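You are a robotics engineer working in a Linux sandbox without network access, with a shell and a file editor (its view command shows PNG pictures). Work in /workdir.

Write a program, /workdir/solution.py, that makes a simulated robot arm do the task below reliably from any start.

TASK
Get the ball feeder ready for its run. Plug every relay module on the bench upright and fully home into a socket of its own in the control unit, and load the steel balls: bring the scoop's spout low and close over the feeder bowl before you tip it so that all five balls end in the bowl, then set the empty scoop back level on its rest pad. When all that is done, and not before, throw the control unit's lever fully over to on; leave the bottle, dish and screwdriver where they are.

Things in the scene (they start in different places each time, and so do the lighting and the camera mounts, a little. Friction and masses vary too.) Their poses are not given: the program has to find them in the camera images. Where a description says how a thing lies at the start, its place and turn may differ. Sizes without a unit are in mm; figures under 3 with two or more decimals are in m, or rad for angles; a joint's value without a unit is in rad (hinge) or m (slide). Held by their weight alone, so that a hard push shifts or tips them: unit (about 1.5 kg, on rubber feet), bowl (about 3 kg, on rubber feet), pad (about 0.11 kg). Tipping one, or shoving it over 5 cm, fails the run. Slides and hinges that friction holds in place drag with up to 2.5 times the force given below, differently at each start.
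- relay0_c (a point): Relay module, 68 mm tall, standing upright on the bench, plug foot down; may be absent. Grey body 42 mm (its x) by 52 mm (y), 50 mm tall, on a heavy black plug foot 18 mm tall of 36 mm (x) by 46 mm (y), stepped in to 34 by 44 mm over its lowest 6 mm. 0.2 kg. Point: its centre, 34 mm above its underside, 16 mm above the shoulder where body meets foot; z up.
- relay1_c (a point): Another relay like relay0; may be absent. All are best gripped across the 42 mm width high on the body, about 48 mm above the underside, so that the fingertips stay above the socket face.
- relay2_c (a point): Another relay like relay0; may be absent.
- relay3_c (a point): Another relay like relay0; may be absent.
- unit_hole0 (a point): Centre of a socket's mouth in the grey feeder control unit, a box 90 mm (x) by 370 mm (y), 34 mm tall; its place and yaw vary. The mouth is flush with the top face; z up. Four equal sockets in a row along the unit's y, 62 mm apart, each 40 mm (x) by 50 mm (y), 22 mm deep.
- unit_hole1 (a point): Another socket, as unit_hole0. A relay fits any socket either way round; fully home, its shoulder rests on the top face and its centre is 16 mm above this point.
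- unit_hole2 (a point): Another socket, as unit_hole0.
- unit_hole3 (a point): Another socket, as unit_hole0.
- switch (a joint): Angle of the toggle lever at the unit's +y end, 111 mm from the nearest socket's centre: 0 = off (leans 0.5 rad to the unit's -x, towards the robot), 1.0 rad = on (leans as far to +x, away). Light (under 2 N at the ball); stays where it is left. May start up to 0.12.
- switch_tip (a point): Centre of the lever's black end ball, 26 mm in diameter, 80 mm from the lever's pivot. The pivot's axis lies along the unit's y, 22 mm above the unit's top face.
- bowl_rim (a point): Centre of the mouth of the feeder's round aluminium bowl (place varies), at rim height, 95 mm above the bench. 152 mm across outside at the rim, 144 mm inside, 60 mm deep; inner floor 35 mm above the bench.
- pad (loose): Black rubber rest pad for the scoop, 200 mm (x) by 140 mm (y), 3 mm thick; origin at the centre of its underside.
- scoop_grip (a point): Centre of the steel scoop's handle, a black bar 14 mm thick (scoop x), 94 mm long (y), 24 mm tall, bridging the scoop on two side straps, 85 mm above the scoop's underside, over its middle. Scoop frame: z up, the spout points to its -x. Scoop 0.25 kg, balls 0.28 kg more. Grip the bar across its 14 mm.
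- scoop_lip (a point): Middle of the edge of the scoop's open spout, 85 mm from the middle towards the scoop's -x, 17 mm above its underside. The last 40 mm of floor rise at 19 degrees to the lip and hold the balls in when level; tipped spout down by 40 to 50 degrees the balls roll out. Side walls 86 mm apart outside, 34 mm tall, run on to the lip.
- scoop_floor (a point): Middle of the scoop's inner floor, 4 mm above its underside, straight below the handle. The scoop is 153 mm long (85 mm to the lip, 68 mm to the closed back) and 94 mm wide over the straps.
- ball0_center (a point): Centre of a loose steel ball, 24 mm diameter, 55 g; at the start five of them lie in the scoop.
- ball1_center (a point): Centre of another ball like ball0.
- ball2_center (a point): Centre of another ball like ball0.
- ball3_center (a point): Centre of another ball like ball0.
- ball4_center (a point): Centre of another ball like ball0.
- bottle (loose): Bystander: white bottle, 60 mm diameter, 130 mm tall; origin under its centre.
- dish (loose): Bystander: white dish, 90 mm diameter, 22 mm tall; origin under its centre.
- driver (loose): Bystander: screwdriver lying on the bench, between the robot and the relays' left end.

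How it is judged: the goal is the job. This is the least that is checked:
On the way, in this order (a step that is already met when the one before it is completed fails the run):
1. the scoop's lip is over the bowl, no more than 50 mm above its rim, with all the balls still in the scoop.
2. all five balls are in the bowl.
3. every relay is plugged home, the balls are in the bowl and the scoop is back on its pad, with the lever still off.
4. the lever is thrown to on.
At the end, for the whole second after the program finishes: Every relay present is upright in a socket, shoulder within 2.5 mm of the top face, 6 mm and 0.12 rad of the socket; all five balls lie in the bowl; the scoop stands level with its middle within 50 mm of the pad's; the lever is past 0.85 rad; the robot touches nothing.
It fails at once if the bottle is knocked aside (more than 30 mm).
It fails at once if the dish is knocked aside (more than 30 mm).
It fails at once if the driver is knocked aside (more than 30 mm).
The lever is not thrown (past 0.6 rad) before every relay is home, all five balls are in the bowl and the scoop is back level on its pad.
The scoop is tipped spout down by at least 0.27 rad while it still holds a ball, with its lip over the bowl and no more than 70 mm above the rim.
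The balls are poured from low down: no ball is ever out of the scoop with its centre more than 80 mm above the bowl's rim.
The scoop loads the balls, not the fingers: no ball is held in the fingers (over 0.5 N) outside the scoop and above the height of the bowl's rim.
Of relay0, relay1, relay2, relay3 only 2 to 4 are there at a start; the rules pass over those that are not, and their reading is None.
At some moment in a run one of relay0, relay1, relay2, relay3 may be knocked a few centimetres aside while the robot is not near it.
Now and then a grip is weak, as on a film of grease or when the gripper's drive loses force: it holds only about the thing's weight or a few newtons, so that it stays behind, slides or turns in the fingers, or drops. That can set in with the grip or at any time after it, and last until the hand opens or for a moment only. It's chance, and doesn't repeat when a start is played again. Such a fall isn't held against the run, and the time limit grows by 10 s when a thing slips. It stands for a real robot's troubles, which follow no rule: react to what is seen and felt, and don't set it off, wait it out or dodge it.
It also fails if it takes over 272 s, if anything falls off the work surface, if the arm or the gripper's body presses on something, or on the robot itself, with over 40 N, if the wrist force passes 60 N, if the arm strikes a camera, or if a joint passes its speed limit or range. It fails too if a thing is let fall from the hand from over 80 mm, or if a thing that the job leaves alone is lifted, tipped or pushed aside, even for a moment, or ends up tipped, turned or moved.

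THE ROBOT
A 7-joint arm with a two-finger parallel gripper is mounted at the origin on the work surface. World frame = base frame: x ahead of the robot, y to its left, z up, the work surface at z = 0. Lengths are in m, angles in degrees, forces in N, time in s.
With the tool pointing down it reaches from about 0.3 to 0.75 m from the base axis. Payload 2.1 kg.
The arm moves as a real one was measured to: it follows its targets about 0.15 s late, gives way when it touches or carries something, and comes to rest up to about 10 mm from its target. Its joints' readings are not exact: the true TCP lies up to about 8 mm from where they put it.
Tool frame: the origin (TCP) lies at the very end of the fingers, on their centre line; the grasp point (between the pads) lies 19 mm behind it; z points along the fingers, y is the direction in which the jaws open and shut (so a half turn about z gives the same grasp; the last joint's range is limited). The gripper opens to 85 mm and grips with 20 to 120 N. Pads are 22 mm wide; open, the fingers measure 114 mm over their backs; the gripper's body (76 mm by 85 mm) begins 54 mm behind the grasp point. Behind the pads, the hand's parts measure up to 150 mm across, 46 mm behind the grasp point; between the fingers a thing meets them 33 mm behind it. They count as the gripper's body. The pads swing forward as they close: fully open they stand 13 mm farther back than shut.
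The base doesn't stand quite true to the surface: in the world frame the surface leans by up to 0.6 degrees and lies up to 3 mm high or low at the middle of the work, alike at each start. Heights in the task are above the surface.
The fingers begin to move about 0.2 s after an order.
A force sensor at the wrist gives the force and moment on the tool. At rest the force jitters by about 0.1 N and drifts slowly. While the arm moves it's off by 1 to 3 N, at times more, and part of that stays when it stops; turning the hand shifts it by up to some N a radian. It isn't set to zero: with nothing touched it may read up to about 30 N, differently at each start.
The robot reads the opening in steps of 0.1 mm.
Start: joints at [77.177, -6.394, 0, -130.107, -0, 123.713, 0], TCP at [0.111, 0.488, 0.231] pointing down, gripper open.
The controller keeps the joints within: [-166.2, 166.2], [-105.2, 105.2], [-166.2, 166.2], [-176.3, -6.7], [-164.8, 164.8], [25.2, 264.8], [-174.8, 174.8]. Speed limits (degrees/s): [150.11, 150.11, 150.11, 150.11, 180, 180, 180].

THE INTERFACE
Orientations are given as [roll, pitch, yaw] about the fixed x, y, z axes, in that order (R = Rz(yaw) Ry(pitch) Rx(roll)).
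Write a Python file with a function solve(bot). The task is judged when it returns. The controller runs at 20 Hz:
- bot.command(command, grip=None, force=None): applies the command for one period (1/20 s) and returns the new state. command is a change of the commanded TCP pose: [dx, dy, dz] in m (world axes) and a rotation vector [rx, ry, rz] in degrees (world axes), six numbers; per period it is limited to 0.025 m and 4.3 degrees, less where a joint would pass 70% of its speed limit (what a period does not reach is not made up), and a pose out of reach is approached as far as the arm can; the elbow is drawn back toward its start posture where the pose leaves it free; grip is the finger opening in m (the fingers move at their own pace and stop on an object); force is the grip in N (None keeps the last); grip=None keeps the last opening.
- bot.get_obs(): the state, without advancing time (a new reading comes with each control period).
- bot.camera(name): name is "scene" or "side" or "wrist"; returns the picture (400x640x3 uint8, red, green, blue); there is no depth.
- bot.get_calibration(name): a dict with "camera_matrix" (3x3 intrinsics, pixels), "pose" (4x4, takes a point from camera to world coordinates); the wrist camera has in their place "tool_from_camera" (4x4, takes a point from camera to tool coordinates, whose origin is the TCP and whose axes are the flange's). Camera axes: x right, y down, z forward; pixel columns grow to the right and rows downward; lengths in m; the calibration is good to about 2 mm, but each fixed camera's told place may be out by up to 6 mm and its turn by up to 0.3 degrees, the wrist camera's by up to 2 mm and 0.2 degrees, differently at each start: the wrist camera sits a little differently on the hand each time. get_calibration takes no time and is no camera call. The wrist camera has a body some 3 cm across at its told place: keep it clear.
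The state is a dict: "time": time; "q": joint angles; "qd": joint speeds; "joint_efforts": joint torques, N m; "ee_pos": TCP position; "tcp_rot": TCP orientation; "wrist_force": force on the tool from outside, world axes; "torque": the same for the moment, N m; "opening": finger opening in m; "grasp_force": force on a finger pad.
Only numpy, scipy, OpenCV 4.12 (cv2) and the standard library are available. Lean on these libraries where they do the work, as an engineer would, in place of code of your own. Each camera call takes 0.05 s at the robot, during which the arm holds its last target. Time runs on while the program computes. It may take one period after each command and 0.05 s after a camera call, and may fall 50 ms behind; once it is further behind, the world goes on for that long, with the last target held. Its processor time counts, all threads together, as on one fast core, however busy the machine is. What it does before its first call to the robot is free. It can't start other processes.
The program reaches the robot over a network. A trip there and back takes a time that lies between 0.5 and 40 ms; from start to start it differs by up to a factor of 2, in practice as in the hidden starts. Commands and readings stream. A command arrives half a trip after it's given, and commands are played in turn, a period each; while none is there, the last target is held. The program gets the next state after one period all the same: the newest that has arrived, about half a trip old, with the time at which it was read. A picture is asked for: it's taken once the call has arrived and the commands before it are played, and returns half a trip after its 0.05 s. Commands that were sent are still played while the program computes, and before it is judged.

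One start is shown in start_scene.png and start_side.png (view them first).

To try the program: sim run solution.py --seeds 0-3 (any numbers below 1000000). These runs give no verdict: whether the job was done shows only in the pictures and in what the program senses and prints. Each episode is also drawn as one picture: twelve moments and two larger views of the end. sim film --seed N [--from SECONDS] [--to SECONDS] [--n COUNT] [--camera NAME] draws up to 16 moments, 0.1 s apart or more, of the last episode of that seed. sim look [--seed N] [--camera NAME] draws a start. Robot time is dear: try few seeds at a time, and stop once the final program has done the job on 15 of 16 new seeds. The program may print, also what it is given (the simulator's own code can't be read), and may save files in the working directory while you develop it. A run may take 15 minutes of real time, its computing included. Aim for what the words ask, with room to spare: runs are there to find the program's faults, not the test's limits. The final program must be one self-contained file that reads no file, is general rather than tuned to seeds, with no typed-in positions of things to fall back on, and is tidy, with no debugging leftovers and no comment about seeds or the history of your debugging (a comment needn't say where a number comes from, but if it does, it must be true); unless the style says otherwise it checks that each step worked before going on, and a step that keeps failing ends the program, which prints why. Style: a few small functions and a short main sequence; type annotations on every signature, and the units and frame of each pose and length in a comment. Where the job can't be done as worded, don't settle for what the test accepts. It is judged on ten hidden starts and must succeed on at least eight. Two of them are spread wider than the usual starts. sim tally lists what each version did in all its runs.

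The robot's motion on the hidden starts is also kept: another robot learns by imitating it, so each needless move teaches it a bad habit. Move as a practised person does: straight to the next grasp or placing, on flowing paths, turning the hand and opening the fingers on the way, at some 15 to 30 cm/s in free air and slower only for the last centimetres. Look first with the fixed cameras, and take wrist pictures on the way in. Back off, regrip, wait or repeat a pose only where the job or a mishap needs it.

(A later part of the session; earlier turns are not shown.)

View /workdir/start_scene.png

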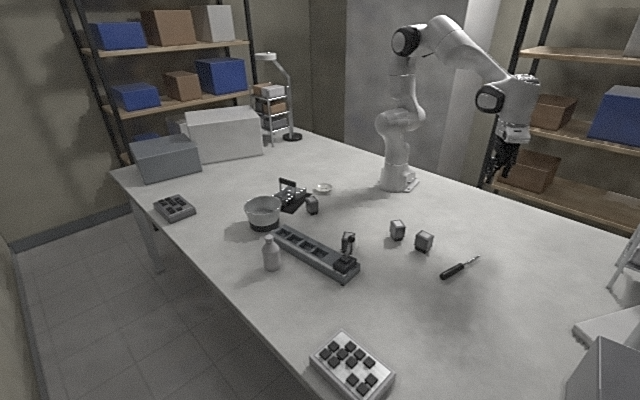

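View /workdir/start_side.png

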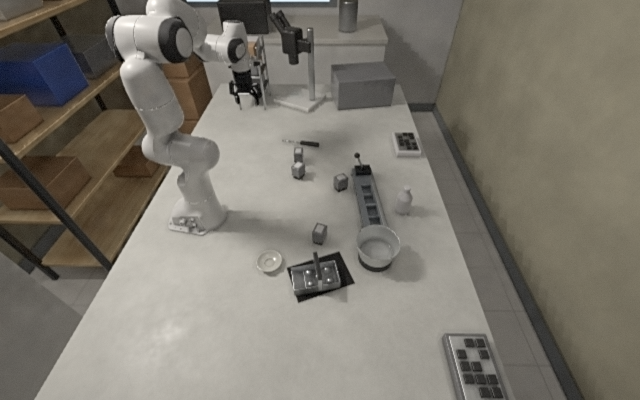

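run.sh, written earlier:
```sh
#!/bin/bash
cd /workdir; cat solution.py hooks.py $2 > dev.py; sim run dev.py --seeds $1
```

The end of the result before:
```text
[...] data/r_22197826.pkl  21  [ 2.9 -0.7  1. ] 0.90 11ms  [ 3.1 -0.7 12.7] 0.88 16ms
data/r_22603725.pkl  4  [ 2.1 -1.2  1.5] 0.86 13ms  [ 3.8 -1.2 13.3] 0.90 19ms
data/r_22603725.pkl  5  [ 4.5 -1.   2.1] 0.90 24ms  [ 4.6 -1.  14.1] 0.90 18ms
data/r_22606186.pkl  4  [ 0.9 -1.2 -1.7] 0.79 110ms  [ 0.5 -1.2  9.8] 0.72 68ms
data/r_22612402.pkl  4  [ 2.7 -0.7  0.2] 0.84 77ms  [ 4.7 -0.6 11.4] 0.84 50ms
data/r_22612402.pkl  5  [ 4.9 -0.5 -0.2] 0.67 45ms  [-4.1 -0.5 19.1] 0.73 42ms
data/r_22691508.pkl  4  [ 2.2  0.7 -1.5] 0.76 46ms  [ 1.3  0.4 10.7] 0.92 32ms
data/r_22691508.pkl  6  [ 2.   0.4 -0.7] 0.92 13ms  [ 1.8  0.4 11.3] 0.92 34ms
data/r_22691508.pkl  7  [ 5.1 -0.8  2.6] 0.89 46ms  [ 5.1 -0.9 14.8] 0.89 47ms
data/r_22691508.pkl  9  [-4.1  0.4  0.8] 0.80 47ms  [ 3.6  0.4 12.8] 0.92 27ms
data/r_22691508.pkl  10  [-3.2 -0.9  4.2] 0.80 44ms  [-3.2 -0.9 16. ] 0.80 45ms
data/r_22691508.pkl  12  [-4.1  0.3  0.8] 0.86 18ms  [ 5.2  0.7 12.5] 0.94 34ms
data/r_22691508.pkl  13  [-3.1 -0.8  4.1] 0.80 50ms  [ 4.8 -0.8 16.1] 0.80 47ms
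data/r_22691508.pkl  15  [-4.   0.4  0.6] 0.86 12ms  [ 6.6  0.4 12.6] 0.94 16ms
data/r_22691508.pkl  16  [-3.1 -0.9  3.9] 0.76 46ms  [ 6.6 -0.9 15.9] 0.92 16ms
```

```bash
cd /workdir; sed -i 's/if slide > 0.008 or/if slide > 0.011 or/' solution.py; time ./run.sh 15-22 > log1.txt; grep -v 'locate_held LABEL\|standing_grasp h34\|locate PAD\|locate BOWL\|drawn\|press True \[-\?[01]\.. *-\?[01]\.. *[3-6]\..\]' log1.txt
```

```text
seed 15: ran (51.34 s, 0.76 s of it while the program computed)
  peaks (forces smoothed over 0.04 s; joint_speed as a share of its limit): {'wrist_N': 11.98, 'joint_speed': 0.5}
  printed:
    0.10 find_relays 4
    2.58 locate RELAY [392.4 187.6   3.8] y117.8 t0.0 s0.69 d[ 8. -4.  4.]
    3.84 locate RELAY [391.9 189.2   6.7] y-63.5 t1.2 s1.00 d[ 7. -0. -9.]
    5.09 locate RELAY [391.5 187.9   4.4] y-64.1 t0.0 s0.93 d[-0. -1. -2.]
    6.94 SLACK 27
    8.39 locate UNIT [661.7 111.2   3.6] y-6.1 t0.2 s0.96 d[12.  1.  4.]
    10.44 locate LABEL [666.  152.8  20.9] y-5.8 t0.2 s1.00 d[ 1. -0. -5.]
    10.44 seated [-0.1  0.7  1.4]
    11.44 locate RELAY [552.6 173.4   5.2] y17.9 t0.0 s0.81 d[9. 0. 5.]
    14.40 locate UNIT [662.8 110.8   3.6] y-6.0 t0.1 s0.96 d[ 1. -0.  0.]
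    16.15 locate LABEL [661.1  90.5  20.2] y-5.9 t0.1 s1.00 d[ 1.  2. -1.]
    16.15 seated [0.5 0.5 0.5]
    17.40 locate RELAY [477.   75.8   5.1] y4.0 t0.0 s0.76 d[ 7. -0.  5.]
    20.55 locate UNIT [663.6 110.9   3.4] y-5.9 t0.1 s0.99 d[ 1.  0. -0.]
    21.90 press True [ 0.9 -0.4  6.9]
    22.25 locate LABEL [655.9  28.1  21.3] y-6.1 t0.0 s1.00 d[ 2.  2. -0.]
    22.25 seated [ 0.9 -0.3  1.8]
    24.06 locate RELAY [511.9 345.    4.1] y124.3 t0.0 s0.84 d[ 5. -0.  4.]
    28.06 locate UNIT [664.4 110.5   2.8] y-6.0 t0.0 s0.91 d[ 1. -0. -1.]
    29.46 press True [1.2 0.  8.1]
    29.81 locate LABEL [650.1 -32.7  21.5] y174.4 t0.1 s1.00 d[2. 1. 0.]
    29.81 seated [0.8 1.  2.7]
    32.31 locate SCOOP_ON_PAD [ 436.3 -411.5    8.4] y4.4 t0.2 s0.92 d[11.  4.  5.]
    34.77 locate_held SCOOP d[3.4 0.5 2.8] s0.88
    36.27 locate_held SCOOP d[3.8 0.9 3.7] s0.59
    42.47 press True [ 2.  -0.1 12.5]
    42.87 locate SCOOP [ 436.6 -421.2    8.4] y-9.0 t0.4 s0.96 d[ 2.  3. -1.]
    44.87 count_balls 6
    49.07 press True [-3.7 -0.1  2.1]
    saved data/r_22908148.pkl
seed 16: ran (37.79 s, 0.68 s of it while the program computed)
  peaks (forces smoothed over 0.04 s; joint_speed as a share of its limit): {'wrist_N': 12.17, 'joint_speed': 0.49}
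  printed:
    0.10 find_relays 2
    2.40 locate RELAY [406.3 289.9   3.9] y116.6 t0.0 s0.93 d[4. 3. 4.]
    5.40 locate UNIT [603.7 218.2   3.8] y-1.7 t0.1 s1.00 d[ 9. -2.  4.]
    7.26 locate LABEL [604.5 260.4  20.1] y178.3 t0.0 s1.00 d[ 0.  1. -0.]
    7.26 seated [-0.4  1.2  0.4]
    8.66 locate RELAY [454.7  88.2   5.2] y58.1 t0.0 s0.91 d[ 7. -4.  5.]
    12.96 locate UNIT [605.1 217.7   4.3] y-1.7 t0.1 s1.00 d[ 1. -1.  1.]
    14.66 press True [ 1.2 -1.   4.5]
    15.01 locate LABEL [604.1 197.1  19.5] y-1.8 t0.2 s1.00 d[-1.  3. -1.]
    15.01 seated [-0.4  0.4 -0.9]
    17.86 locate SCOOP_ON_PAD [ 496.5 -323.2    6.8] y31.9 t0.5 s0.86 d[-9. -3.  4.]
    20.31 locate_held SCOOP d[ 2.4 -0.  -0.3] s0.94
    21.96 locate_held SCOOP d[ 1.1 -1.1  3. ] s0.92
    28.41 press True [ 0.6 -1.2 12.2]
    28.81 locate SCOOP [ 508.  -327.6    7.4] y15.7 t0.5 s0.90 d[-0.  0.  0.]
    30.76 count_balls 6
    35.47 press False [-1.8 -0.   1. ]
    saved data/r_22844707.pkl
seed 17: ran (42.86 s, 0.74 s of it while the program computed)
  peaks (forces smoothed over 0.04 s; joint_speed as a share of its limit): {'wrist_N': 16.03, 'joint_speed': 0.48}
  printed:
    0.10 find_relays 3
    2.53 locate RELAY [491.1 366.5   1.6] y49.6 t0.0 s1.00 d[7. 4. 2.]
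    6.28 locate UNIT [603.8 161.2   3.8] y-1.6 t0.1 s0.86 d[4. 1. 4.]
    8.19 locate LABEL [605.4 203.4  19.7] y-1.3 t0.0 s1.00 d[0. 1. 2.]
    8.19 seated [ 0.4  1.1 -0.1]
    9.54 locate RELAY [424.3 145.1   4.7] y129.4 t0.1 s0.97 d[8. 0. 5.]
    12.69 locate UNIT [605.  160.6   4.1] y-1.7 t0.1 s0.91 d[ 1. -1.  0.]
    14.44 locate LABEL [605.2 140.8  20.2] y178.3 t0.1 s1.00 d[-0.  2. -1.]
    14.44 seated [0.8 1.1 0. ]
    15.64 locate RELAY [452.   40.7   4.9] y134.2 t0.0 s0.98 d[ 5. -0.  5.]
    18.69 locate UNIT [606.1 160.2   4.2] y-1.7 t0.1 s0.95 d[ 1. -0.  0.]
    20.64 locate LABEL [604.3  78.   20.1] y178.0 t0.0 s1.00 d[ 0.  2. -1.]
    20.64 seated [ 0.6  0.7 -0.2]
    22.99 locate SCOOP_ON_PAD [ 544.6 -323.7    7.7] y-1.3 t0.1 s0.89 d[-10.   1.   5.]
    25.45 locate_held SCOOP d[3.7 0.4 3.5] s0.92
    26.75 locate_held SCOOP d[2.3 0.4 2.4] s0.87
    33.10 press True [ 1.7  0.6 15. ]
    33.50 locate SCOOP [ 561.  -334.6    8. ] y14.5 t0.7 s0.80 d[-0. -0. -3.]
    35.25 count_balls 5
    39.90 press False [6.5 0.1 6.7]
    saved data/r_22859925.pkl
seed 18: ran (49.38 s, 0.41 s of it while the program computed)
  peaks (forces smoothed over 0.04 s; joint_speed as a share of its limit): {'wrist_N': 7.81, 'joint_speed': 0.5}
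  printed:
    0.10 find_relays 4
    1.83 locate RELAY [337.  284.7   5.2] y-5.3 t0.0 s0.93 d[  6. -10.   5.]
    5.54 locate UNIT [674.2  56.1   2.9] y-5.3 t0.1 s0.90 d[ 4. -9.  3.]
    6.69 SLACK 44
    7.54 press False [0.3 0.6 4.7]
    7.89 locate LABEL [678.1  98.4  20.8] y-5.2 t0.1 s1.00 d[2. 4. 6.]
    7.89 seated [0.1 1.5 1.9]
    9.09 locate RELAY [543.3   3.5   5.5] y158.2 t0.0 s0.98 d[  4. -10.   5.]
    12.04 locate UNIT [675.3  55.5   4.6] y-5.4 t0.2 s0.96 d[ 1. -1.  2.]
    13.79 locate LABEL [674.   35.4  20.9] y174.5 t0.0 s1.00 d[-1.  3. -1.]
    13.79 seated [0.7 0.8 0.2]
    15.29 locate RELAY [454.1  82.4   4.5] y103.8 t0.0 s0.95 d[  6. -11.   5.]
    18.69 locate UNIT [676.1  55.2   5.1] y-5.4 t0.1 s0.95 d[ 1. -0.  0.]
    20.14 press True [ 0.4 -0.3  6.1]
    20.49 locate LABEL [668.9 -26.1  21.2] y174.7 t0.0 s1.00 d[-1.  2. -0.]
    20.49 seated [ 0.7  1.4 -0. ]
    22.35 locate RELAY [486.9 264.3   3.5] y91.8 t0.0 s0.97 d[  7. -12.   4.]
    26.30 locate UNIT [677.3  54.7   4.8] y-5.6 t0.0 s0.97 d[ 1. -0. -0.]
    27.75 press True [ 1.  -0.4  5.9]
    28.10 locate LABEL [664.  -89.   21.3] y174.8 t0.1 s1.00 d[-0.  2. -0.]
    28.10 seated [0.9 0.6 0.4]
    30.35 locate SCOOP_ON_PAD [ 542.1 -348.1    8.8] y2.3 t0.3 s0.85 d[12.  2.  6.]
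    32.80 locate_held SCOOP d[ 3.5 -0.   2.5] s0.86
    34.25 locate_held SCOOP d[ 4.4 -0.4  1.7] s0.86
    40.75 press True [ 1.   0.9 13.5]
    41.15 locate SCOOP [ 534.9 -360.9    9. ] y17.6 t0.6 s0.63 d[-1.  1. -1.]
    42.80 count_balls 5
    47.01 press False [-1.2 -0.2  0.8]
    saved data/r_22908290.pkl
seed 19: ran (36.53 s, 0.62 s of it while the program computed)
  peaks (forces smoothed over 0.04 s; joint_speed as a share of its limit): {'wrist_N': 10.4, 'joint_speed': 0.48}
  printed:
    0.10 find_relays 2
    2.42 locate RELAY [428.  304.9   6.5] y95.0 t0.0 s0.88 d[ 4. -0.  6.]
    6.53 locate UNIT [525.9 146.5   1.3] y-5.8 t0.2 s0.99 d[6. 1. 1.]
    7.92 press True [0.8 0.9 7.6]
    8.28 locate LABEL [530.1 188.6  19.7] y174.6 t0.2 s1.00 d[ 0. -1. -3.]
    8.28 seated [-0.   1.3  2.5]
    9.47 locate RELAY [411.9 133.2   6.1] y49.0 t0.0 s0.83 d[ 7. -3.  6.]
    12.62 locate UNIT [527.1 145.7   1.6] y-5.8 t0.2 s0.99 d[ 1. -1.  0.]
    14.03 press True [ 1.2 -0.5  6.5]
    14.38 locate LABEL [525.3 124.9  19. ] y-5.6 t0.1 s1.00 d[ 0.  2. -3.]
    14.38 seated [0.3 0.1 1.3]
    16.93 locate SCOOP_ON_PAD [ 583.3 -326.5    6.7] y24.1 t0.4 s0.90 d[-2. -2.  4.]
    19.38 locate_held SCOOP d[3.2 0.1 2.2] s0.52
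    21.03 locate_held SCOOP d[2.3 0.7 1.1] s0.85
    27.48 press True [ 0.9  1.  12.5]
    27.88 locate SCOOP [ 587.  -326.3    6.3] y20.1 t0.6 s0.90 d[-0.  2. -1.]
    29.53 count_balls 5
    34.28 press False [-2.3 -0.1  1.3]
    saved data/r_22964259.pkl
seed 20: ran (37.18 s, 0.76 s of it while the program computed)
  peaks (forces smoothed over 0.04 s; joint_speed as a share of its limit): {'wrist_N': 7.71, 'joint_speed': 0.48}
  printed:
    0.10 find_relays 2
    2.99 locate RELAY [500.4 171.5   4.3] y97.1 t0.0 s0.97 d[4. 7. 4.]
    6.25 locate UNIT [633.2 182.7   3.5] y0.7 t0.1 s0.97 d[ 8. 13.  3.]
    8.10 locate LABEL [632.2 225.8  19.6] y-179.2 t0.0 s1.00 d[-0.  1. -1.]
    8.10 seated [-0.5  2.1  0.2]
    9.60 locate RELAY [428.3  67.3   4.5] y23.5 t0.1 s0.91 d[4. 6. 4.]
    12.80 SLACK 46
    12.90 locate UNIT [634.1 182.3   3.9] y0.7 t0.2 s0.98 d[ 1. -0.  0.]
    14.20 press True [0.6 1.  9.9]
    14.56 locate LABEL [634.5 161.4  20.5] y0.3 t0.1 s1.00 d[-1.  0. -6.]
    14.56 seated [0.2 0.1 0.6]
    17.51 locate SCOOP_ON_PAD [ 512.2 -411.5    8. ] y23.0 t0.5 s0.88 d[ -3. -11.   5.]
    20.01 locate_held SCOOP d[ 1.1 -0.1  1. ] s0.91
    21.71 locate_held SCOOP d[ 3.  -0.3  0.2] s0.88
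    28.16 press True [ 1.7  1.1 12.6]
    28.56 locate SCOOP [ 516.5 -396.8    8.1] y12.7 t0.5 s0.89 d[-1.  1. -1.]
    30.42 count_balls 5
    34.87 press False [-1.2 -0.3  0.8]
    saved data/r_22961838.pkl
seed 21: ran (44.43 s, 0.37 s of it while the program computed)
  peaks (forces smoothed over 0.04 s; joint_speed as a share of its limit): {'wrist_N': 8.12, 'joint_speed': 0.48}
  printed:
    0.10 find_relays 3
    2.32 locate RELAY [417.7 194.3   3.2] y19.6 t0.0 s0.95 d[7. 2. 3.]
    5.47 locate UNIT [659.3  43.6   4.3] y-5.1 t0.2 s0.81 d[14.  4.  4.]
    7.33 locate LABEL [663.6  85.7  20.2] y-4.8 t0.1 s1.00 d[0. 2. 1.]
    7.33 seated [0.6 1.3 0. ]
    8.82 locate RELAY [547.9 -43.3   4.3] y65.0 t0.0 s0.95 d[9. 1. 4.]
    12.22 locate UNIT [660.6  42.9   4.5] y-5.1 t0.1 s0.80 d[ 1. -1.  0.]
    14.22 press False [ 0.6 -0.5  4.5]
    14.57 locate LABEL [658.9  22.   20.2] y-5.2 t0.0 s1.00 d[ 3. -1.  5.]
    14.57 seated [ 0.1  0.  -0.2]
    16.77 locate RELAY [551.1 263.8   2.9] y90.1 t0.0 s0.95 d[12.  8.  3.]
    21.07 locate UNIT [661.   42.8   4.4] y-5.1 t0.0 s0.81 d[ 0. -0. -0.]
    22.88 locate LABEL [654.3 -38.7  20.3] y-4.7 t0.1 s1.00 d[-0.  1.  0.]
    22.88 seated [ 0.7  1.2 -0.2]
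    25.28 locate SCOOP_ON_PAD [ 591.4 -335.6    7.1] y21.3 t0.5 s0.89 d[21. -6.  4.]
    27.73 locate_held SCOOP d[ 2.9 -1.8  3.4] s0.72
    29.43 locate_held SCOOP d[ 3.2 -2.   4.4] s0.88
    35.98 press True [ 1.8  1.1 12.5]
    36.38 locate SCOOP [ 576.1 -331.9    7.5] y14.6 t0.3 s0.76 d[-0. -2. -1.]
    37.98 count_balls 5
    42.13 press False [-0.6 -0.2  0.7]
    saved data/r_23040390.pkl
seed 22: ran (51.55 s, 0.53 s of it while the program computed)
  peaks (forces smoothed over 0.04 s; joint_speed as a share of its limit): {'wrist_N': 15.56, 'joint_speed': 0.58}
  printed:
    0.10 find_relays 4
    2.06 locate RELAY [402.6 375.7   3. ] y66.0 t0.0 s0.95 d[10. -1.  3.]
    5.91 locate UNIT [544.1 222.8   2.2] y2.6 t0.2 s0.81 d[14. -2.  2.]
    7.77 locate LABEL [542.4 265.3  18. ] y2.6 t0.2 s1.00 d[-0.  1. -1.]
    7.77 seated [ 0.2  1.5 -0.1]
    8.92 locate RELAY [398.9 245.8   2. ] y135.6 t0.0 s0.95 d[11. -5.  2.]
    12.02 locate UNIT [545.1 222.4   2.1] y2.6 t0.1 s0.88 d[ 1. -0. -0.]
    13.82 locate LABEL [546.  202.5  18.7] y-177.2 t0.3 s1.00 d[-1. -0.  0.]
    13.82 seated [-0.1  1.   0.5]
    14.97 locate RELAY [445.3  75.1   2. ] y124.7 t0.0 s0.98 d[ 9. -5.  2.]
    18.22 locate UNIT [545.7 221.7   2.1] y2.7 t0.1 s0.88 d[ 1. -1. -0.]
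    20.02 locate LABEL [550.4 140.   18.6] y-177.6 t0.1 s1.00 d[-1.  1.  1.]
    20.02 seated [0.7 1.2 0.4]
    21.27 locate RELAY [469.2 -16.8   3.3] y159.5 t0.0 s0.93 d[10. -5.  3.]
    21.27 standing_grasp h47 w42 o52
    24.12 locate UNIT [546.9 221.1   2. ] y2.5 t0.0 s0.93 d[ 1. -1. -0.]
    25.88 locate LABEL [553.8  77.4  19.4] y-177.6 t0.0 s1.00 d[-0.  1.  0.]
    25.88 seated [0.5 1.2 1.4]
    28.23 locate SCOOP_ON_PAD [ 416.  -326.6    6.8] y4.1 t0.2 s0.91 d[  6. -12.   4.]
    30.12 SLACK 22
    load_balls: the fingers lost their hold
    31.73 locate SCOOP [ 413.9 -328.9    8.2] y4.0 t1.0 s0.96 d[-3. -2.  4.]
    34.59 locate_held SCOOP d[-2.9  0.   3.4] s0.87
    36.49 locate_held SCOOP d[-2.2 -0.2  3.2] s0.72
    42.69 press True [ 1.  -0.8 13.4]
    43.09 locate SCOOP [ 418.4 -318.     6. ] y-5.8 t0.5 s0.93 d[-1.  4. -2.]
    45.14 count_balls 7
    49.30 press False [-1.2 -0.3  1.3]
    saved data/r_23089714.pkl
8 run

real	5m59.480s
user	0m0.082s
sys	0m0.032s
```

```bash
cd /workdir; python3 trace.py 22859925 37.3 41.5 2; echo; python3 trace.py 23089714 29.5 30.4; echo; python3 trace.py 22908148 6.6 7.6;  echo; python3 trace.py 22908290 6.5 7.6; echo;python3 trace.py 22961838 12.6 14.3 2; python3 - <<'E'
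from show import *
f=lambda L,t:min(range(len(L['views'])),key=lambda i:abs(L['views'][i]['b']['time']-t))
big=lambda im:cv2.resize(im[70:370,160:500],None,fx=2,fy=2,interpolation=cv2.INTER_CUBIC)
o=[]
for n,t in (('22908148',2.58),('22908148',17.4),('22908148',36.27),('22964259',19.38),('22859925',37.5),('22859925',42)):
    L=load(n); o.append(big(tile(L,f(L,t))))
sheet(o)
E
```

View /workdir/v.png

```text
37.35 [570.4 312.1 144.0] err [-0.3 -0.8 13.1] [0.1 0.2 0.0] trim [ 0.7 -1.5  2.4] F [-0.2 -0.3 -0.3] 45.0 0
37.45 [571.2 310.9 135.9] err [-2.7 -1.8  5.0] [ 0.1  0.2 -0.1] trim [ 0.7 -1.5  2.3] F [ 0.4 -0.3 -0.6] 45.0 0
37.55 [571.4 311.3 132.0] err [-8.8 -1.2  1.1] [ 0.1  0.2 -0.1] trim [ 0.7 -1.3  2.3] F [0.1 0.4 0.0] 45.0 0
37.65 [572.3 311.8 132.1] err [-13.5  -0.4  -1.0] [-0.1  0.3 -0.0] trim [ 0.6 -1.1  2.2] F [-0.6  0.2  0.3] 45.0 0
37.75 [576.7 311.8 133.4] err [-14.8  -0.1  -1.9] [-0.3  0.3  0.0] trim [ 0.6 -1.1  2.1] F [-0.7  0.5 -0.0] 45.0 0
37.85 [582.2 310.8 133.9] err [-15.0  -0.9  -3.6] [-0.3  0.4  0.0] trim [ 0.5 -1.0  1.9] F [-2.0  0.5  0.3] 45.0 1
37.95 [584.5 311.0 134.7] err [-18.5  -0.5  -4.2] [0.3 0.4 0.0] trim [ 0.5 -0.8  1.8] F [-3.4 -0.1  1.0] 45.0 2
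38.05 [589.0 310.8 136.9] err [-20.0  -0.4  -2.6] [0.4 0.4 0.1] trim [ 0.8 -0.7  1.7] F [-3.4  0.2  1.8] 45.0 2
38.15 [595.4 310.6 139.6] err [-19.7  -0.4  -0.5] [0.3 0.4 0.1] trim [ 1.1 -0.6  1.6] F [-2.8  0.8  2.5] 45.0 2
38.25 [602.1 310.4 141.8] err [-19.1  -0.3   1.1] [0.2 0.3 0.0] trim [ 1.4 -0.6  1.4] F [-2.6  0.0  4.2] 45.0 2
38.35 [608.5 310.3 143.4] err [-18.6  -0.1   3.7] [0.1 0.2 0.0] trim [ 1.6 -0.5  1.1] F [-3.0  0.7  5.0] 45.0 3
38.45 [615.0 310.1 144.6] err [-18.1  -0.1   5.9] [0.1 0.2 0.0] trim [ 1.8 -0.4  0.8] F [-2.5  0.8  5.0] 45.0 3
38.55 [621.6 310.0 145.3] err [-17.5   0.1   7.6] [-0.0  0.1  0.0] trim [ 1.9 -0.4  0.4] F [-2.8  0.6  6.8] 45.0 3
38.65 [628.5 309.9 145.5] err [-14.9   0.1   8.8] [-0.2  0.1  0.0] trim [ 2.0 -0.3 -0.1] F [-1.7  0.1  6.9] 45.0 4
38.75 [635.5 309.8 145.3] err [-10.5   0.1   9.7] [-0.3 -0.0  0.0] trim [ 1.9 -0.3 -0.6] F [-0.9  0.1  7.8] 45.0 4
38.85 [641.9 309.6 144.5] err [-6.6  0.1 10.0] [-0.5 -0.1 -0.0] trim [ 1.8 -0.2 -1.2] F [-0.0 -0.1  9.8] 45.0 4
38.95 [647.2 309.6 143.5] err [-3.9  0.2 10.1] [-0.6 -0.2 -0.1] trim [ 1.6 -0.2 -1.9] F [ 0.1  0.2 10.0] 45.0 5
39.05 [651.4 309.5 142.5] err [-2.2  0.2 10.2] [-0.9 -0.2 -0.1] trim [ 1.3 -0.2 -2.6] F [ 0.8 -0.1 10.6] 45.0 5
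39.15 [654.7 309.4 141.4] err [-1.5  0.2 10.3] [-0.9 -0.2 -0.1] trim [ 0.8 -0.2 -3.3] F [ 1.5  0.4 10.8] 45.0 5
39.25 [657.5 309.4 140.5] err [-0.0  0.2  9.8] [-1.0 -0.2 -0.1] trim [ 0.2 -0.2 -4.0] F [ 2.7  0.0 11.2] 45.0 5
39.35 [660.2 309.4 139.3] err [2.7 0.2 8.7] [-1.0 -0.2 -0.1] trim [-0.3 -0.2 -4.7] F [ 2.8  0.1 11.6] 45.0 5
39.45 [662.9 309.3 138.2] err [5.4 0.1 7.6] [-1.1 -0.3 -0.2] trim [-0.9 -0.2 -5.4] F [ 3.6  0.1 12.3] 45.0 6
39.55 [664.1 309.3 137.6] err [6.6 0.1 7.0] [-1.1 -0.3 -0.2] trim [-1.6 -0.2 -6.1] F [ 4.4  0.1 12.9] 45.0 6
39.65 [664.1 309.3 137.5] err [6.6 0.1 6.9] [-1.1 -0.2 -0.3] trim [-2.3 -0.2 -6.8] F [ 4.2 -0.3 13.4] 45.0 6
39.75 [664.1 309.3 137.5] err [6.6 0.1 6.8] [-1.1 -0.2 -0.2] trim [-2.9 -0.2 -7.5] F [ 4.6 -0.3 14.3] 45.0 7
39.85 [664.0 309.3 137.4] err [6.5 0.1 6.8] [-1.1 -0.2 -0.2] trim [-3.6 -0.2 -8.2] F [ 4.6 -0.2 14.6] 45.0 7
39.95 [664.0 309.3 137.3] err [9.0 0.0 3.6] [-1.1 -0.3 -0.2] trim [-4.2 -0.2 -8.8] F [ 4.9 -0.3 15.0] 45.0 7
40.05 [663.9 309.4 137.3] err [14.1 -0.2 -2.6] [-1.1 -0.3 -0.2] trim [-4.9 -0.2 -9.5] F [ 5.0 -0.7 15.5] 45.0 7
40.15 [663.4 309.4 137.6] err [ 16.1  -0.2 -12.9] [-1.1 -0.2 -0.2] trim [ -5.5  -0.3 -10.1] F [ 7.4  0.0 12.6] 45.0 6
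40.25 [660.8 309.6 138.9] err [ 13.5  -0.1 -26.6] [-1.0 -0.1 -0.1] trim [ -6.2  -0.3 -10.6] F [ 6.4 -0.6 10.2] 45.0 5
40.35 [654.3 309.6 141.8] err [  7.0  -0.0 -38.7] [-0.5  0.0 -0.0] trim [ -6.7  -0.3 -10.8] F [ 2.7 -0.1  3.2] 45.0 1
40.45 [644.0 309.5 144.7] err [ -3.3  -0.1 -50.8] [1.0 0.5 0.0] trim [ -6.9  -0.3 -10.5] F [-0.4 -0.2 -0.5] 45.0 0
40.55 [641.5 310.3 154.3] err [ -5.8   0.7 -48.7] [1.2 0.6 0.1] trim [-6.6 -0.3 -9.9] F [-1.0  0.3 -1.0] 45.0 0
40.65 [642.6 309.9 170.4] err [ -4.7   0.3 -32.6] [1.0 0.5 0.0] trim [-6.3 -0.3 -9.2] F [-0.4  1.0  0.3] 45.0 0
40.75 [643.0 308.7 186.2] err [ -4.3  -0.9 -16.8] [ 0.8  0.5 -0.1] trim [-6.1 -0.3 -8.4] F [-0.2  0.5  0.9] 45.0 0
40.85 [642.6 308.1 194.7] err [-4.7 -1.5 -8.3] [ 0.7  0.4 -0.1] trim [-5.7 -0.2 -7.6] F [-0.1  0.2  1.3] 45.0 0
40.95 [642.8 308.3 196.1] err [-4.5 -1.4 -6.9] [ 0.6  0.4 -0.1] trim [-5.2 -0.1 -6.9] F [-0.3  0.2 -0.5] 45.0 0
41.05 [642.9 308.4 196.3] err [-4.4 -1.3 -6.7] [ 0.6  0.4 -0.1] trim [-4.8  0.1 -6.2] F [-0.3  0.3 -0.0] 45.0 0
41.15 [643.3 308.4 196.8] err [-4.0 -1.2 -6.2] [ 0.5  0.4 -0.1] trim [-4.4  0.2 -5.6] F [ 0.1  0.1 -0.1] 45.0 0
41.25 [643.8 308.5 197.4] err [-3.5 -1.1 -5.6] [ 0.5  0.3 -0.1] trim [-4.0  0.3 -5.0] F [-0.0  0.1  0.0] 45.0 0
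41.35 [644.2 308.5 197.9] err [-3.1 -1.1 -5.1] [ 0.4  0.3 -0.1] trim [-3.6  0.4 -4.4] F [-0.2  0.3  0.0] 45.0 0

29.52 [ 415.6 -327.1   67.8] err [-0.4 -0.6  0.1] [0.2 0.1 0.0] trim [ 0.3 -1.7  2.1] F [-0.2 -0.1 -0.7] 50.0 0
29.57 [ 415.6 -327.1   67.8] err [-0.4 -0.6  0.1] [0.2 0.1 0.0] trim [ 0.3 -1.7  2.1] F [ 0.2 -0.2  0.4] 50.0 0
29.62 [ 415.6 -327.1   67.8] err [-0.4 -0.6  0.0] [0.2 0.1 0.0] trim [ 0.3 -1.7  2.1] F [-0.1 -0.1 -0.3] 44.2 0
29.68 [ 415.6 -327.1   67.7] err [-0.4 -0.5 -0.0] [0.2 0.1 0.0] trim [ 0.4 -1.7  2.1] F [-0.1 -0.1 -0.3] 36.7 0
29.73 [ 415.7 -327.0   67.7] err [-0.3 -0.4 -0.1] [ 0.2  0.0 -0.0] trim [ 0.4 -1.6  2.1] F [ 0.1 -0.2  0.3] 29.3 0
29.77 [ 415.7 -326.8   67.6] err [-0.2 -0.3 -0.2] [ 0.1  0.0 -0.0] trim [ 0.4 -1.6  2.1] F [-0.2  0.1 -0.2] 21.7 0
29.82 [ 416.3 -326.7   67.7] err [ 0.3 -0.2 -0.0] [0.1 0.0 0.0] trim [ 0.4 -1.6  2.1] F [ 1.6 -0.4 -0.2] 14.2 1
29.88 [ 416.4 -326.8   67.8] err [ 0.4 -0.2  0.0] [ 0.0 -0.0  0.0] trim [ 0.4 -1.6  2.1] F [-0.8  1.1  3.3] 13.3 59
29.93 [ 416.4 -326.8   67.8] err [ 0.4 -0.2 -7.7] [ 0.0 -0.0 -0.0] trim [ 0.4 -1.6  2.1] F [-0.8  0.8  3.3] 13.3 59
29.98 [ 416.4 -326.7   67.8] err [  0.4  -0.2 -15.5] [-0.0 -0.1 -0.0] trim [ 0.4 -1.6  2.1] F [-0.7  0.4  2.0] 13.3 59
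30.02 [ 416.4 -326.8   67.9] err [  0.4  -0.2 -23.1] [-0.0 -0.1 -0.0] trim [ 0.3 -1.6  2.1] F [-0.5 -0.3 -0.5] 13.3 59
30.07 [ 416.3 -326.8   68.1] err [  0.3  -0.2 -30.7] [-0.0 -0.1 -0.0] trim [ 0.3 -1.5  2.1] F [ 0.1 -0.7 -3.5] 13.3 58
30.12 [ 416.1 -326.6   68.9] err [  0.1  -0.0 -37.6] [ 0.0 -0.1  0.0] trim [ 0.3 -1.5  2.1] F [ 0.9 -0.4 -2.9] 13.7 22
30.18 [ 416.3 -326.4   71.6] err [  0.4   0.2 -42.7] [ 0.0 -0.1  0.0] trim [ 0.3 -1.5  2.2] F [-0.6 -0.3 -2.1] 13.8 16
30.23 [ 416.3 -326.1   76.4] err [  0.3   0.4 -45.6] [ 0.1 -0.1  0.0] trim [ 0.3 -1.5  2.3] F [-0.8 -0.6 -2.2] 13.8 14
30.27 [ 416.2 -326.2   83.3] err [  0.2   0.4 -46.5] [ 0.1 -0.1  0.0] trim [ 0.3 -1.6  2.4] F [-0.6 -0.4 -2.1] 13.8 11
30.32 [ 416.2 -326.3   91.7] err [  0.2   0.2 -45.9] [ 0.1 -0.1  0.0] trim [ 0.3 -1.6  2.5] F [-1.1  0.0 -0.7] 13.8 8
30.38 [ 416.1 -326.6  100.7] err [  0.1  -0.0 -44.6] [ 0.0 -0.1  0.0] trim [ 0.3 -1.6  2.6] F [-0.9 -0.5 -0.6] 13.6 10

6.64 [391.7 187.6  38.4] err [  0.2  -0.2 -35.1] [-0.0  0.1 -0.0] trim [0.0 0.2 1.8] F [ 0.3 -0.6 -2.0] 41.2 62
6.69 [391.7 187.7  39.0] err [  0.2  -0.2 -46.1] [-0.0  0.1 -0.0] trim [0.0 0.3 1.8] F [ 0.4 -0.6 -2.5] 41.2 62
6.74 [391.2 187.7  41.1] err [ -0.3  -0.1 -55.7] [ 0.0  0.2 -0.0] trim [-0.0  0.3  1.9] F [ 0.4 -0.6 -3.3] 41.2 62
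6.79 [391.0 188.0  45.7] err [ -0.6   0.1 -62.8] [ 0.1  0.3 -0.0] trim [0.0 0.3 2.0] F [-0.2 -0.4 -4.1] 41.2 62
6.84 [390.8 188.3  53.2] err [ -0.7   0.5 -67.0] [ 0.2  0.3 -0.0] trim [0.0 0.3 2.0] F [ 0.2 -0.0 -3.8] 41.2 62
6.89 [390.9 188.7  63.3] err [-13.7   2.7 -56.9] [ 0.2  0.2 -3.0] trim [0.0 0.3 2.1] F [ 0.2  0.2 -2.7] 41.2 62
6.94 [391.1 189.1  75.3] err [-26.6   4.9 -44.9] [ 0.3  0.2 -5.9] trim [0.0 0.2 2.2] F [-0.2  0.1 -2.2] 41.6 27
6.99 [391.9 189.3  88.2] err [-38.9   6.9 -32.0] [ 0.4 -0.0 -8.8] trim [0.0 0.2 2.3] F [-1.3  0.3 -0.6] 41.9 12
7.04 [393.7 189.2 100.6] err [-50.2   8.7 -19.5] [  0.4  -0.2 -11.4] trim [0.0 0.2 2.3] F [-1.5 -0.1 -0.1] 39.9 124
7.14 [402.9 187.5 119.2] err [-54.0   8.8  -0.9] [  0.4  -0.7 -12.3] trim [-0.0  0.2  2.1] F [0.1 0.3 0.7] 39.9 124
7.19 [408.8 185.9 123.5] err [-61.3   9.0   3.4] [  0.3  -0.8 -14.2] trim [-0.2  0.2  1.9] F [ 0.6 -0.8 -0.1] 39.9 124
7.24 [415.0 184.2 124.7] err [-68.2   9.1   4.6] [  0.3  -0.8 -15.5] trim [-0.3  0.2  1.7] F [-0.9 -0.9  0.1] 39.9 124
7.29 [423.3 182.7 123.9] err [-73.0   9.4   3.7] [  0.1  -0.6 -16.2] trim [-0.3  0.2  1.6] F [-2.0 -1.3  0.3] 39.9 124
7.34 [433.7 181.5 122.2] err [-75.7  10.0   2.1] [ -0.0  -0.4 -16.5] trim [-0.3  0.2  1.6] F [-0.5 -0.1 -1.1] 39.9 124
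7.39 [445.9 180.1 120.7] err [-76.6  10.5   0.5] [ -0.2  -0.2 -16.6] trim [-0.2  0.2  1.6] F [ 0.2 -0.6 -2.0] 39.9 124
7.44 [459.1 178.7 119.6] err [-76.5  10.9  -0.6] [ -0.3  -0.1 -16.7] trim [-0.2  0.2  1.6] F [ 0.3  0.4 -1.5] 39.9 124
7.49 [473.0 177.0 119.0] err [-75.7  11.0  -1.2] [ -0.4   0.0 -16.7] trim [-0.1  0.2  1.6] F [ 0.5  0.4 -1.6] 39.9 124
7.54 [487.0 175.0 118.7] err [-74.8  10.8  -1.4] [ -0.4   0.1 -16.8] trim [-0.1  0.2  1.6] F [-0.6  0.3 -0.5] 39.9 124
7.59 [500.9 172.7 118.7] err [-74.0  10.4  -1.5] [ -0.5   0.2 -16.8] trim [-0.0  0.2  1.6] F [ 0.2 -0.6 -2.2] 39.9 124

6.54 [678.6  95.4  71.6] err [ 0.3  0.6 11.7] [ 0.1 -0.3  0.3] trim [1.4 0.3 2.9] F [-0.1 -0.3 -1.8] 41.1 62
6.59 [678.5  95.2  69.0] err [ 0.3  0.4 11.1] [ 0.1 -0.2  0.3] trim [1.4 0.3 2.9] F [ 0.0 -0.4 -2.2] 41.1 62
6.64 [678.5  95.2  66.5] err [ 0.3  0.4 10.5] [ 0.1 -0.2  0.3] trim [1.4 0.2 2.9] F [ 0.1 -0.5 -2.0] 41.1 62
6.69 [678.6  95.2  64.0] err [ 0.3  0.4 10.1] [ 0.1 -0.2  0.2] trim [1.3 0.2 2.9] F [-0.2  0.0 -1.2] 41.4 44
6.74 [678.6  95.3  61.8] err [0.4 0.5 9.9] [ 0.1 -0.2  0.2] trim [1.3 0.2 3.0] F [ 0.2 -0.0 -2.4] 41.5 35
6.79 [678.6  95.4  59.8] err [0.4 0.6 9.9] [ 0.1 -0.2  0.2] trim [1.3 0.2 3.0] F [ 0.1  0.2 -2.1] 41.5 34
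6.84 [678.7  95.5  58.1] err [ 0.5  0.6 10.2] [ 0.1 -0.2  0.2] trim [1.3 0.2 3.1] F [-0.1  0.2 -2.2] 41.5 34
6.89 [678.8  95.5  56.4] err [0.6 0.7 8.5] [ 0.1 -0.2  0.2] trim [1.3 0.1 3.1] F [ 0.0  0.0 -2.5] 41.5 34
6.94 [678.9  95.7  55.0] err [0.7 0.9 7.1] [ 0.1 -0.2  0.2] trim [1.2 0.1 3.1] F [-1.7 -0.2  2.6] 41.6 33
6.99 [678.8  95.8  54.7] err [0.6 1.0 6.8] [ 0.1 -0.2  0.2] trim [1.2 0.1 3.1] F [-1.9 -0.1  2.7] 41.6 34
7.04 [678.8  95.8  54.6] err [0.6 1.0 6.7] [ 0.1 -0.2  0.2] trim [1.2 0.0 3.1] F [-1.9 -0.1  3.4] 41.6 34
7.09 [678.8  95.8  54.5] err [0.5 1.0 6.5] [ 0.1 -0.2  0.2] trim [ 1.1 -0.0  2.9] F [-1.7  0.0  3.7] 41.6 34
7.14 [678.8  95.8  54.4] err [0.6 0.9 6.5] [ 0.1 -0.2  0.2] trim [ 1.1 -0.1  2.7] F [-1.4  0.1  3.7] 41.6 34
7.19 [678.7  95.8  54.3] err [0.5 0.9 6.3] [ 0.1 -0.2  0.2] trim [ 1.1 -0.1  2.4] F [-0.9  0.2  3.7] 41.6 34
7.24 [678.6  95.7  54.0] err [0.4 0.9 6.1] [ 0.1 -0.2  0.2] trim [ 1.1 -0.2  2.1] F [-0.7  0.1  3.8] 41.6 34
7.29 [678.6  95.7  53.8] err [0.4 0.8 5.8] [ 0.1 -0.2  0.2] trim [ 1.0 -0.2  1.8] F [-0.4  0.0  3.7] 41.6 34
7.34 [678.6  95.6  53.5] err [0.4 0.8 5.5] [ 0.1 -0.2  0.2] trim [ 1.0 -0.3  1.5] F [0.1 0.1 3.5] 41.6 34
7.39 [678.6  95.5  53.2] err [0.4 0.6 5.2] [ 0.0 -0.1  0.2] trim [ 1.0 -0.3  1.2] F [-0.1  0.3  3.4] 41.6 34
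7.44 [678.6  95.6  52.9] err [0.3 0.7 5.0] [ 0.0 -0.2  0.2] trim [ 1.0 -0.3  0.9] F [-0.0  0.3  3.6] 41.6 34
7.49 [678.6  95.5  52.7] err [0.3 0.6 4.8] [-0.0 -0.2  0.2] trim [ 1.0 -0.4  0.7] F [0.3 0.2 3.6] 41.6 34
7.54 [678.5  95.4  52.6] err [0.3 0.6 4.7] [ 0.0 -0.2  0.2] trim [ 0.9 -0.4  0.5] F [0.3 0.1 3.6] 41.6 34
7.59 [678.5  95.4  52.6] err [0.3 0.5 4.7] [ 0.0 -0.2  0.2] trim [ 0.9 -0.4  0.2] F [0.5 0.2 3.5] 41.6 34

12.60 [625.8 158.9 129.5] err [-7.6 -1.8 35.9] [ 0.0 -0.6  0.5] trim [0.8 0.4 1.9] F [ 1.1  1.0 -0.7] 41.2 62
12.70 [630.3 161.6 115.4] err [-3.2  0.9 21.8] [ 0.2 -0.5 -0.2] trim [1.0 0.4 2.1] F [ 0.9 -0.1 -2.9] 41.2 62
12.80 [631.3 162.1 101.9] err [-2.2  1.4  8.3] [ 0.3 -0.6 -0.2] trim [1.1 0.4 2.4] F [-0.5 -0.4 -3.3] 41.5 46
12.95 [632.5 162.4  93.5] err [-1.3  2.3  3.5] [ 0.2 -0.6 -0.2] trim [1.2 0.2 2.7] F [-0.4 -0.2 -2.8] 39.9 124
13.05 [633.1 162.5  93.8] err [-1.4  3.8 11.1] [ 0.1 -0.5 -0.1] trim [1.3 0.1 3.0] F [-0.5  0.1 -1.8] 39.9 124
13.15 [633.2 162.1  93.4] err [-1.3  3.4 10.8] [ 0.2 -0.5 -0.1] trim [ 1.4 -0.1  2.9] F [-0.7 -0.0 -1.5] 39.9 124
13.25 [633.4 161.1  89.3] err [-1.0  2.4  6.7] [ 0.2 -0.5 -0.2] trim [ 1.4 -0.2  2.8] F [-0.5 -0.4 -1.0] 39.9 124
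13.35 [633.9 160.2  83.7] err [-0.6  1.5  1.0] [ 0.2 -0.4 -0.2] trim [ 1.5 -0.4  2.7] F [-0.5 -0.2 -2.9] 39.9 124
13.45 [633.6 160.0  81.0] err [-0.8  1.3  2.3] [ 0.3 -0.4 -0.2] trim [ 1.5 -0.5  2.8] F [-0.4 -0.3 -2.7] 39.9 124
13.55 [633.7 160.0  81.0] err [-0.8  1.4  6.4] [ 0.3 -0.4 -0.2] trim [ 1.6 -0.6  3.0] F [-0.3  0.1 -2.2] 39.9 124
13.65 [634.0 159.8  80.8] err [-0.5  1.2 10.2] [ 0.2 -0.3 -0.2] trim [ 1.7 -0.8  3.1] F [-0.5 -0.0 -1.6] 39.9 124
13.75 [634.6 159.8  78.6] err [ 0.2  1.1 12.0] [ 0.1 -0.3 -0.2] trim [ 1.7 -0.9  3.0] F [-0.3 -0.3 -1.4] 39.9 124
13.85 [634.8 159.7  74.1] err [ 0.4  1.0 11.4] [ 0.1 -0.3 -0.2] trim [ 1.7 -1.0  3.0] F [-0.5  0.1 -2.6] 39.9 124
13.95 [634.7 159.7  68.9] err [ 0.3  1.0 10.2] [ 0.1 -0.3 -0.2] trim [ 1.6 -1.1  2.9] F [-0.5  0.0 -2.4] 39.9 124
14.05 [634.8 159.8  64.4] err [0.4 1.1 9.8] [ 0.1 -0.3 -0.2] trim [ 1.6 -1.2  3.0] F [ 0.2 -0.3 -2.6] 39.9 124
14.15 [635.0 159.8  60.8] err [ 0.5  1.1 10.2] [ 0.1 -0.3 -0.2] trim [ 1.6 -1.3  3.1] F [-2.0 -1.1  3.2] 39.9 125
14.25 [635.1 159.7  60.5] err [0.8 0.6 0.0] [ 0.1 -0.3 -0.2] trim [ 1.6 -1.3  3.2] F [-4.4 -1.3  6.4] 39.9 126
```

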